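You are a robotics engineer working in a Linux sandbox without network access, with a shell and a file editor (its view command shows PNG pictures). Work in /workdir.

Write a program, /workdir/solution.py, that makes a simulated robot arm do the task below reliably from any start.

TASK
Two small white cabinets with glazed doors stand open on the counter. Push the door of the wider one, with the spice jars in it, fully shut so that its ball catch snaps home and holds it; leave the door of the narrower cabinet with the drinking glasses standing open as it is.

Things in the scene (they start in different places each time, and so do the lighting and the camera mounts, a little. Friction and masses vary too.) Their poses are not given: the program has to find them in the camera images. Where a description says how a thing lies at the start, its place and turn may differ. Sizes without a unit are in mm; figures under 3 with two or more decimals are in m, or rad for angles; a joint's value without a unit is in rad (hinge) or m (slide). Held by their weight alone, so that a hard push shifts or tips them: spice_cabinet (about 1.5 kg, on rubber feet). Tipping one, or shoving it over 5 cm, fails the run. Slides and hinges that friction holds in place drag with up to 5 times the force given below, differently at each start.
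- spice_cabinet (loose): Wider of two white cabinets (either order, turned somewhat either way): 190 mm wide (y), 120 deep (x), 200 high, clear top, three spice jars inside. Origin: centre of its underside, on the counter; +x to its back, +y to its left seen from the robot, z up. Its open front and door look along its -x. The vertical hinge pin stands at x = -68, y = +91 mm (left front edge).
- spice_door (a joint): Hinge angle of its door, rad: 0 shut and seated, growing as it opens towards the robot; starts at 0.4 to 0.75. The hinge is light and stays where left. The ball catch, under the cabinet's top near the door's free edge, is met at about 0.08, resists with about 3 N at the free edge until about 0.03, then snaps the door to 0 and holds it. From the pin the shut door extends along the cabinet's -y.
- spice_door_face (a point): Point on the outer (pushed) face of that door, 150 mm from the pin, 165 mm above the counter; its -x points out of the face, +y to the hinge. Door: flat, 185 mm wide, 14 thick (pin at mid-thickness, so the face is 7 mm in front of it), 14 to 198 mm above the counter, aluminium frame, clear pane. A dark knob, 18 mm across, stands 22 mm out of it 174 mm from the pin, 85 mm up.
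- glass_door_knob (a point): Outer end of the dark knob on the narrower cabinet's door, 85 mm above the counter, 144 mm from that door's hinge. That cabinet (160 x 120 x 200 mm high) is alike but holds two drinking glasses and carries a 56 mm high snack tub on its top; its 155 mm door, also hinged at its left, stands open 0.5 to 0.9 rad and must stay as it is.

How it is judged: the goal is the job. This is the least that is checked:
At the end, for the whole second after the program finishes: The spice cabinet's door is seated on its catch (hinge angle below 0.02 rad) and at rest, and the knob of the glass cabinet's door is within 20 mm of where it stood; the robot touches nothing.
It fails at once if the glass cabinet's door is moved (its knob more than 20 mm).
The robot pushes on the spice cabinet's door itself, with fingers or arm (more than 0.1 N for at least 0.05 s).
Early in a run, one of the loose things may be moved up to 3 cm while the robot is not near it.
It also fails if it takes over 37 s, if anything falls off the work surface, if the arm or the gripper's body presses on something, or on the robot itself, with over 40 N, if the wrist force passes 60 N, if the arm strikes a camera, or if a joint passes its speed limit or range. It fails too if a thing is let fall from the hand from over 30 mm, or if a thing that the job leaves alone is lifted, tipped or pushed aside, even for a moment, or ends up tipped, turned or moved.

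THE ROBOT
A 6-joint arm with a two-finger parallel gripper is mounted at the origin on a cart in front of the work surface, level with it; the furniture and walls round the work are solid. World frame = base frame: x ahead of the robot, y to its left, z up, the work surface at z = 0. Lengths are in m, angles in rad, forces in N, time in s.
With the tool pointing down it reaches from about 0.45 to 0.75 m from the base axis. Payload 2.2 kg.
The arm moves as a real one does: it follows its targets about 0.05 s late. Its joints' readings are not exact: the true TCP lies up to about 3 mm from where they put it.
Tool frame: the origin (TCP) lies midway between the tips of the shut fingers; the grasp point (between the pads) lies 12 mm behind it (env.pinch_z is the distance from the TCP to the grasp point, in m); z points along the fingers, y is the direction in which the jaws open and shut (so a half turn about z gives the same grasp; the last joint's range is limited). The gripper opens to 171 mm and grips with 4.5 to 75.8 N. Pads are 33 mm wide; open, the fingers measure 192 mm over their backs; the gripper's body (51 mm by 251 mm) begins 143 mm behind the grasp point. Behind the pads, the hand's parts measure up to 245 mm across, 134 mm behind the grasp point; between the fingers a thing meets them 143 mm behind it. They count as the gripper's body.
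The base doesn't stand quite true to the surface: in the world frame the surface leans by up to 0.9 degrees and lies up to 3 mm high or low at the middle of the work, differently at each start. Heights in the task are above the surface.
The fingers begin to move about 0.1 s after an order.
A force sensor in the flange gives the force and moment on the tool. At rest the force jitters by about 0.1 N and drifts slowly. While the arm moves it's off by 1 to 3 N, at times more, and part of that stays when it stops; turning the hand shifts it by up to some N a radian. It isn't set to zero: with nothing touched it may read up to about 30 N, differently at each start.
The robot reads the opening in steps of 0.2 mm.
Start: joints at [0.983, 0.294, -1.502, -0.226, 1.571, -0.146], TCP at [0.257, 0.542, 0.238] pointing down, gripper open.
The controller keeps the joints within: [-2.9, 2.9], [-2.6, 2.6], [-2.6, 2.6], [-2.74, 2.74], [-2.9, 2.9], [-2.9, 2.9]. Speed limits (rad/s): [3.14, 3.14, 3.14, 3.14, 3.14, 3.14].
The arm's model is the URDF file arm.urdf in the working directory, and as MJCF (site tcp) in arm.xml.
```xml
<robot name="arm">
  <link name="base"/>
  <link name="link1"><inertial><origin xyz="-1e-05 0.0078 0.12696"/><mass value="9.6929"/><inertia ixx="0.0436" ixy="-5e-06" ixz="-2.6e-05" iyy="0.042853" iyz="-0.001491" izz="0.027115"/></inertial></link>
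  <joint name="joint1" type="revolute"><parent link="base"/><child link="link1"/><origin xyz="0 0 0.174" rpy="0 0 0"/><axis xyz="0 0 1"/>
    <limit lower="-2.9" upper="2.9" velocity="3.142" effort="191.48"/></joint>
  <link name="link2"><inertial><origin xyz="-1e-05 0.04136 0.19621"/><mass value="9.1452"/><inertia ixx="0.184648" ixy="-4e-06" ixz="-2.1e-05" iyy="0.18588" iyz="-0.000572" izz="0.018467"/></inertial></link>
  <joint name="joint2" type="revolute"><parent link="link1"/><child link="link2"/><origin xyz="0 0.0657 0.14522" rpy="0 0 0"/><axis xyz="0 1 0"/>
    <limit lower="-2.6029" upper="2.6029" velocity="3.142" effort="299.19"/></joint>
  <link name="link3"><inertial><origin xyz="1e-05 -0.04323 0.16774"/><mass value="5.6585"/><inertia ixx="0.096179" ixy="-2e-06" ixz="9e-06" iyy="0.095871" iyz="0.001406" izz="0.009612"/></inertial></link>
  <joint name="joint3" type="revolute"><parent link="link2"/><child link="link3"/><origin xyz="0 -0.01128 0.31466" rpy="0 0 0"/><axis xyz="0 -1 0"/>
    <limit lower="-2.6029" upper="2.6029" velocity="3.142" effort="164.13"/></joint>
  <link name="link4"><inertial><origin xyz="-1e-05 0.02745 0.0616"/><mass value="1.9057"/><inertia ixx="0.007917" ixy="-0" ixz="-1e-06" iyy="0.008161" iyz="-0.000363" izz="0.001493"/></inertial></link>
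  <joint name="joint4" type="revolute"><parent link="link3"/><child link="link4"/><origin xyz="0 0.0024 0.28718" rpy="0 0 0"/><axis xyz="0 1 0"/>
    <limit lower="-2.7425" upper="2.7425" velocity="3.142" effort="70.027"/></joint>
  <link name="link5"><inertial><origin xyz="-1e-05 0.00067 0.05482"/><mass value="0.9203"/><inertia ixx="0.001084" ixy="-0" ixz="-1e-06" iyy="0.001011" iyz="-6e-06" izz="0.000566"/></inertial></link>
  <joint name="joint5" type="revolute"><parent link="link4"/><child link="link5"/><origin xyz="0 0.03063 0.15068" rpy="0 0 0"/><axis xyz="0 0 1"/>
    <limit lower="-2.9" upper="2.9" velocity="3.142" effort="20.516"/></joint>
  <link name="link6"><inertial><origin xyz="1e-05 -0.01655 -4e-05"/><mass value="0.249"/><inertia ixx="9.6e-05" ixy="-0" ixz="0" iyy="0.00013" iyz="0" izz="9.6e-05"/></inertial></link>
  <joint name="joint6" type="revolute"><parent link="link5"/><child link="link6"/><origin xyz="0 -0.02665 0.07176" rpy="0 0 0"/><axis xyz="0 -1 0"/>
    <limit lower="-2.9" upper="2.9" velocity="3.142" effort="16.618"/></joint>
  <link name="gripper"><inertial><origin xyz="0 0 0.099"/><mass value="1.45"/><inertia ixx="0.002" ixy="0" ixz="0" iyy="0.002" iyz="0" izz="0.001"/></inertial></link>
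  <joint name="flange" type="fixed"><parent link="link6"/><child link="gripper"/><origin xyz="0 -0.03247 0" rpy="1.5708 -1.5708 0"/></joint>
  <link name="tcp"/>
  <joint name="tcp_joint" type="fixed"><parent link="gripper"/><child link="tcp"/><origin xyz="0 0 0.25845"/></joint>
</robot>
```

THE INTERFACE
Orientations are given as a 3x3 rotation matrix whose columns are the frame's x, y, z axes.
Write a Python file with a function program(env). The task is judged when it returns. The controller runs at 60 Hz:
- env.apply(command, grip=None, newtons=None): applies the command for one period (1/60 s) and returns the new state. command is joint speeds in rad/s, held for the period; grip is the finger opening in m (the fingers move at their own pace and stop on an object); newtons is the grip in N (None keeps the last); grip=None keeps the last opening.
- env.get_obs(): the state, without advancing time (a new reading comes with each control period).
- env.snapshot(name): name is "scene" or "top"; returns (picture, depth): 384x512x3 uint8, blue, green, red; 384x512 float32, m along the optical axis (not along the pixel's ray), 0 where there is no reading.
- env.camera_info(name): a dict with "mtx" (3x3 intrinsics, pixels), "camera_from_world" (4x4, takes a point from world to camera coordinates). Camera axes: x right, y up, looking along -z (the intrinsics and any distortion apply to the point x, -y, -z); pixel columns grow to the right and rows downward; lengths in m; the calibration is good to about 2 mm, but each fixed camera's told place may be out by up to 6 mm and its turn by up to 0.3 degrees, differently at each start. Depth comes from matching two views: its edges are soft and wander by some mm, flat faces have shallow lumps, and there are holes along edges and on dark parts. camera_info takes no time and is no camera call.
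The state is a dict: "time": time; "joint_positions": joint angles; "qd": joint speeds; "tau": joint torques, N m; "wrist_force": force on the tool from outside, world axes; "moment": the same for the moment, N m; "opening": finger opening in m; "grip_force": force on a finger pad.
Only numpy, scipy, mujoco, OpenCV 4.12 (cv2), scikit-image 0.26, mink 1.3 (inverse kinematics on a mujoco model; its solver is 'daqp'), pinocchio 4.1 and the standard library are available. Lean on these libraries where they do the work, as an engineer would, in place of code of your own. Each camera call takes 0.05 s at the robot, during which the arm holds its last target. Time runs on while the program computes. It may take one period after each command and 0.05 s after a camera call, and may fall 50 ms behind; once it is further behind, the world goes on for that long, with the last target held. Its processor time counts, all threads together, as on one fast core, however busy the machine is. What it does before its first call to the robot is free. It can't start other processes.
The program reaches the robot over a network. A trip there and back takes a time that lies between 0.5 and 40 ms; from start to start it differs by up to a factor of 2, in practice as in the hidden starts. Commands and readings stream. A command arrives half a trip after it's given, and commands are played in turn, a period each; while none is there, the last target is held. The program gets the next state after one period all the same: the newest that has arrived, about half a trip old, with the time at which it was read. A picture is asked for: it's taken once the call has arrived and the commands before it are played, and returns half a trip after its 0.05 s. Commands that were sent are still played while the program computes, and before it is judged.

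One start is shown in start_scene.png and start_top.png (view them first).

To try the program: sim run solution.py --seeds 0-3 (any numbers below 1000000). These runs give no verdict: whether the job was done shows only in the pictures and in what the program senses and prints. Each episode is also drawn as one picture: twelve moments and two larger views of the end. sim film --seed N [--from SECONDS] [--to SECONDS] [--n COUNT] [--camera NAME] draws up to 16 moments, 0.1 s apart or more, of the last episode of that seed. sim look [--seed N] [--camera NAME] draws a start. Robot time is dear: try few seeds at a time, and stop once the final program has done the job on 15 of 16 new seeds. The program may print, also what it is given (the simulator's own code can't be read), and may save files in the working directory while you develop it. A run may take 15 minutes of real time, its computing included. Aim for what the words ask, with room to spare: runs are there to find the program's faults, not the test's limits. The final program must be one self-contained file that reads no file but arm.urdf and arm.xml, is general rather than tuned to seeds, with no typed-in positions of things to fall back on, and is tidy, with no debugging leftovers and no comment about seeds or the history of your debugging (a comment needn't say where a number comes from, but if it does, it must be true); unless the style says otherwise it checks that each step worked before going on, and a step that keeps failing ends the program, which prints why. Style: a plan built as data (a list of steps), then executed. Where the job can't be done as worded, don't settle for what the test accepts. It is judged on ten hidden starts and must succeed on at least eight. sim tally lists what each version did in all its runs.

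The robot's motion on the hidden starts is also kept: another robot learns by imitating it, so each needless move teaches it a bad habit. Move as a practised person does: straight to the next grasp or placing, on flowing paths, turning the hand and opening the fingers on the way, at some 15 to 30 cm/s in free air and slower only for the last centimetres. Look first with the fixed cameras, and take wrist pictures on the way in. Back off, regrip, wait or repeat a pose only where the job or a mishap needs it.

View /workdir/start_scene.png

View /workdir/start_top.png

```bash
cd /workdir; ls -la; cat arm.xml; sim --help; nproc
```

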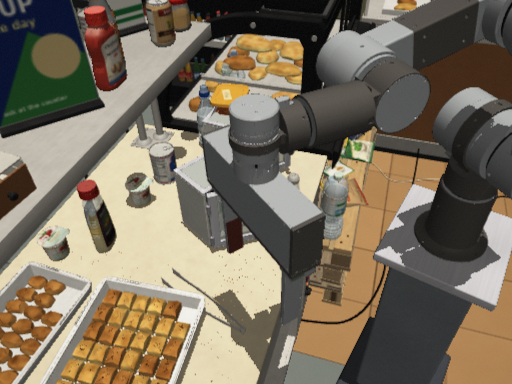

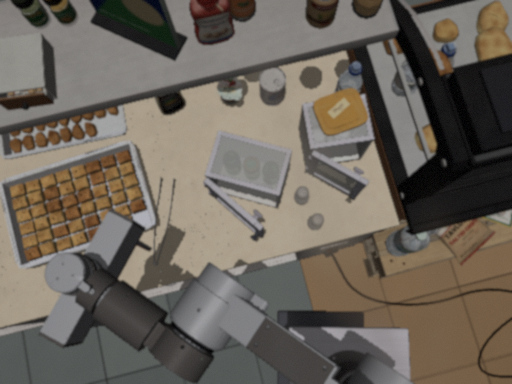

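```text
total 608
drwxr-xr-x  3 agent agent   4096 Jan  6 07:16 .
drwxr-xr-x 23 root  root    4096 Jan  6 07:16 ..
-rw-r--r--  1 agent agent   3069 Jan  1  1970 arm.urdf
-rw-r--r--  1 agent agent   2104 Jan  1  1970 arm.xml
drwxr-xr-x  2 agent agent   4096 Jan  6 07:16 pics
-rw-r--r--  1 agent agent 310624 Jan  1  1970 start_scene.png
-rw-r--r--  1 agent agent 288273 Jan  1  1970 start_top.png
<mujoco model="arm">
  <compiler angle="radian" eulerseq="XYZ"/>
  <worldbody>
    <body name="link1" pos="0 0 0.174" euler="0 0 0">
      <joint name="joint1" axis="0 0 1" range="-2.9 2.9" armature="3.21"/>
      <inertial pos="-1e-05 0.0078 0.12696" mass="9.6929" fullinertia="0.0436 0.042853 0.027115 -5e-06 -2.6e-05 -0.001491"/>
      <body name="link2" pos="0 0.0657 0.14522" euler="0 0 0">
        <joint name="joint2" axis="0 1 0" range="-2.6029 2.6029" armature="8.23"/>
        <inertial pos="-1e-05 0.04136 0.19621" mass="9.1452" fullinertia="0.184648 0.18588 0.018467 -4e-06 -2.1e-05 -0.000572"/>
        <body name="link3" pos="0 -0.01128 0.31466" euler="0 0 0">
          <joint name="joint3" axis="0 -1 0" range="-2.6029 2.6029" armature="2.84"/>
          <inertial pos="1e-05 -0.04323 0.16774" mass="5.6585" fullinertia="0.096179 0.095871 0.009612 -2e-06 9e-06 0.001406"/>
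          <body name="link4" pos="0 0.0024 0.28718" euler="0 0 0">
            <joint name="joint4" axis="0 1 0" range="-2.7425 2.7425" armature="0.636"/>
            <inertial pos="-1e-05 0.02745 0.0616" mass="1.9057" fullinertia="0.007917 0.008161 0.001493 -0 -1e-06 -0.000363"/>
            <body name="link5" pos="0 0.03063 0.15068" euler="0 0 0">
              <joint name="joint5" axis="0 0 1" range="-2.9 2.9" armature="0.142"/>
              <inertial pos="-1e-05 0.00067 0.05482" mass="0.9203" fullinertia="0.001084 0.001011 0.000566 -0 -1e-06 -6e-06"/>
              <body name="link6" pos="0 -0.02665 0.07176" euler="0 0 0">
                <joint name="joint6" axis="0 -1 0" range="-2.9 2.9" armature="0.0983"/>
                <inertial pos="1e-05 -0.01655 -4e-05" mass="0.249" fullinertia="9.6e-05 0.00013 9.6e-05 -0 0 0"/>
                <body name="gripper" pos="0 -0.03247 0" euler="1.5708 -1.5708 0">
                  <inertial pos="0 0 0.099" mass="1.45" diaginertia="0.002 0.002 0.001"/>
                  <site name="tcp" pos="0 0 0.25845"/>
                </body>
              </body>
            </body>
          </body>
        </body>
      </body>
    </body>
  </worldbody>
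</mujoco>usage: sim [-h] {run,look,film,tally} ...

positional arguments:
  {run,look,film,tally}

options:
  -h, --help            show this help message and exit
4
```

```bash
cd /workdir; sim run --help; sim look --help; sim film --help; mkdir -p data; cat > grab.py <<'E'
import numpy as np, pickle, glob
def program(env):
    d={}
    for n in ("top","scene"):
        d[n]=env.snapshot(n); d[n+"_info"]=env.camera_info(n)
    d["top2"]=env.snapshot("top")
    d["obs"]=env.get_obs()
    import time
    k=len(glob.glob("/workdir/data/*.pkl"))
    pickle.dump(d,open(f"/workdir/data/g{time.time():.3f}.pkl","wb"))
    print(d["top_info"],d["scene_info"],d["obs"],env.pinch_z, [a for a in dir(env) if a[0]!='_'])
E
sim run grab.py --seeds 0-1; ls data pics
```

```text
usage: sim run [-h] [--seeds SEEDS] [--film] program

positional arguments:
  program

options:
  -h, --help     show this help message and exit
  --seeds SEEDS
  --film
usage: sim look [-h] [--seed SEED] [--camera CAMERA]

options:
  -h, --help       show this help message and exit
  --seed SEED
  --camera CAMERA
usage: sim film [-h] [--seed SEED] [--from START] [--to STOP] [--n N]
                [--camera CAMERA]

options:
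  -h, --help       show this help message and exit
  --seed SEED
  --from START
  --to STOP
  --n N
  --camera CAMERA
seed 0: ran (1.45 s)
  peaks (forces smoothed over 0.04 s; joint_speed as a share of its limit): {'wrist_N': 0.1, 'joint_speed': 0.0}
  printed:
    {'mtx': array([[516.35988841,   0.        , 260.71907513],
           [  0.        , 516.35988841, 191.79685348],
           [  0.        ,   0.        ,   1.        ]]), 'camera_from_world': array([[ 0.04074874, -0.9991422 , -0.00737638,  0.22843632],
           [ 0.97892925,  0.03844379,  0.20054827, -0.52748931],
           [-0.20009266, -0.01539305,  0.97965605, -1.32968865],
           [ 0.        ,  0.        ,  0.        ,  1.        ]])} {'mtx': array([[448.59646707,   0.        , 254.28009897],
           [  0.        , 448.59646707, 185.97154557],
           [  0.        ,   0.        ,   1.        ]]), 'camera_from_world': array([[-0.84194263, -0.53906375, -0.02329983,  0.51608636],
           [ 0.35069893, -0.57953875,  0.73562565, -0.12495144],
           [-0.41005228,  0.61118336,  0.67698746, -1.19181773],
           [ 0.        ,  0.        ,  0.        ,  1.        ]])} {'time': 0.15, 'joint_positions': array([ 0.9826435 ,  0.2943092 , -1.50234288, -0.22033287,  1.57087131,
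           -0.14633477]), 'qd': array([-0.00181484, -0.00013305, -0.00017219, -0.0005452 , -0.00092182,
           -0.00050355]), 'tau': array([-1.52512698e-01, -4.64815095e+01,  3.03598795e+01, -6.31137674e+00,
           -3.25350288e-02,  1.53935770e-03]), 'wrist_force': array([  3.86379627,   7.01513397, -11.58946572]), 'moment': array([ 0.16541858, -0.20690094, -0.0765271 ]), 'grip_force': 0.0, 'opening': 0.171456} 0.0115 ['PlanningError', 'apply', 'camera_info', 'get_obs', 'pinch_z', 'snapshot']
seed 1: ran (1.45 s)
  peaks (forces smoothed over 0.04 s; joint_speed as a share of its limit): {'wrist_N': 0.1, 'joint_speed': 0.0}
  printed:
    {'mtx': array([[516.35988841,   0.        , 260.71907513],
           [  0.        , 516.35988841, 191.79685348],
           [  0.        ,   0.        ,   1.        ]]), 'camera_from_world': array([[-0.01910345, -0.9998057 , -0.00486106,  0.24200153],
           [ 0.98627121, -0.01964202,  0.16396127, -0.48028924],
           [-0.1640249 , -0.0016621 ,  0.9864548 , -1.34407058],
           [ 0.        ,  0.        ,  0.        ,  1.        ]])} {'mtx': array([[448.59646707,   0.        , 254.28009897],
           [  0.        , 448.59646707, 185.97154557],
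           [  0.        ,   0.        ,   1.        ]]), 'camera_from_world': array([[-0.81433149, -0.58036455,  0.00641943,  0.56554867],
           [ 0.39701966, -0.54893732,  0.7355564 , -0.14857562],
           [-0.42336699,  0.60153538,  0.67743308, -1.18738105],
           [ 0.        ,  0.        ,  0.        ,  1.        ]])} {'time': 0.15, 'joint_positions': array([ 0.98284092,  0.29430186, -1.51247857, -0.22038435,  1.57095903,
           -0.1462949 ]), 'qd': array([-1.85799304e-03,  2.96507691e-04,  2.29891534e-04, -7.81884558e-04,
           -1.70152894e-03, -5.67185329e-05]), 'tau': array([-4.65564457e-01, -4.58414698e+01,  2.79668038e+01, -6.28440395e+00,
           -5.18504453e-02, -7.85272722e-03]), 'wrist_force': array([ 0.88934469, -6.92605235, -2.92144098]), 'moment': array([-0.07337989,  0.02986355, -0.08595125]), 'grip_force': 0.0, 'opening': 0.171456} 0.0115 ['PlanningError', 'apply', 'camera_info', 'get_obs', 'pinch_z', 'snapshot']
2 run
data:
g1799219806.039.pkl
g1799219806.091.pkl

pics:
```

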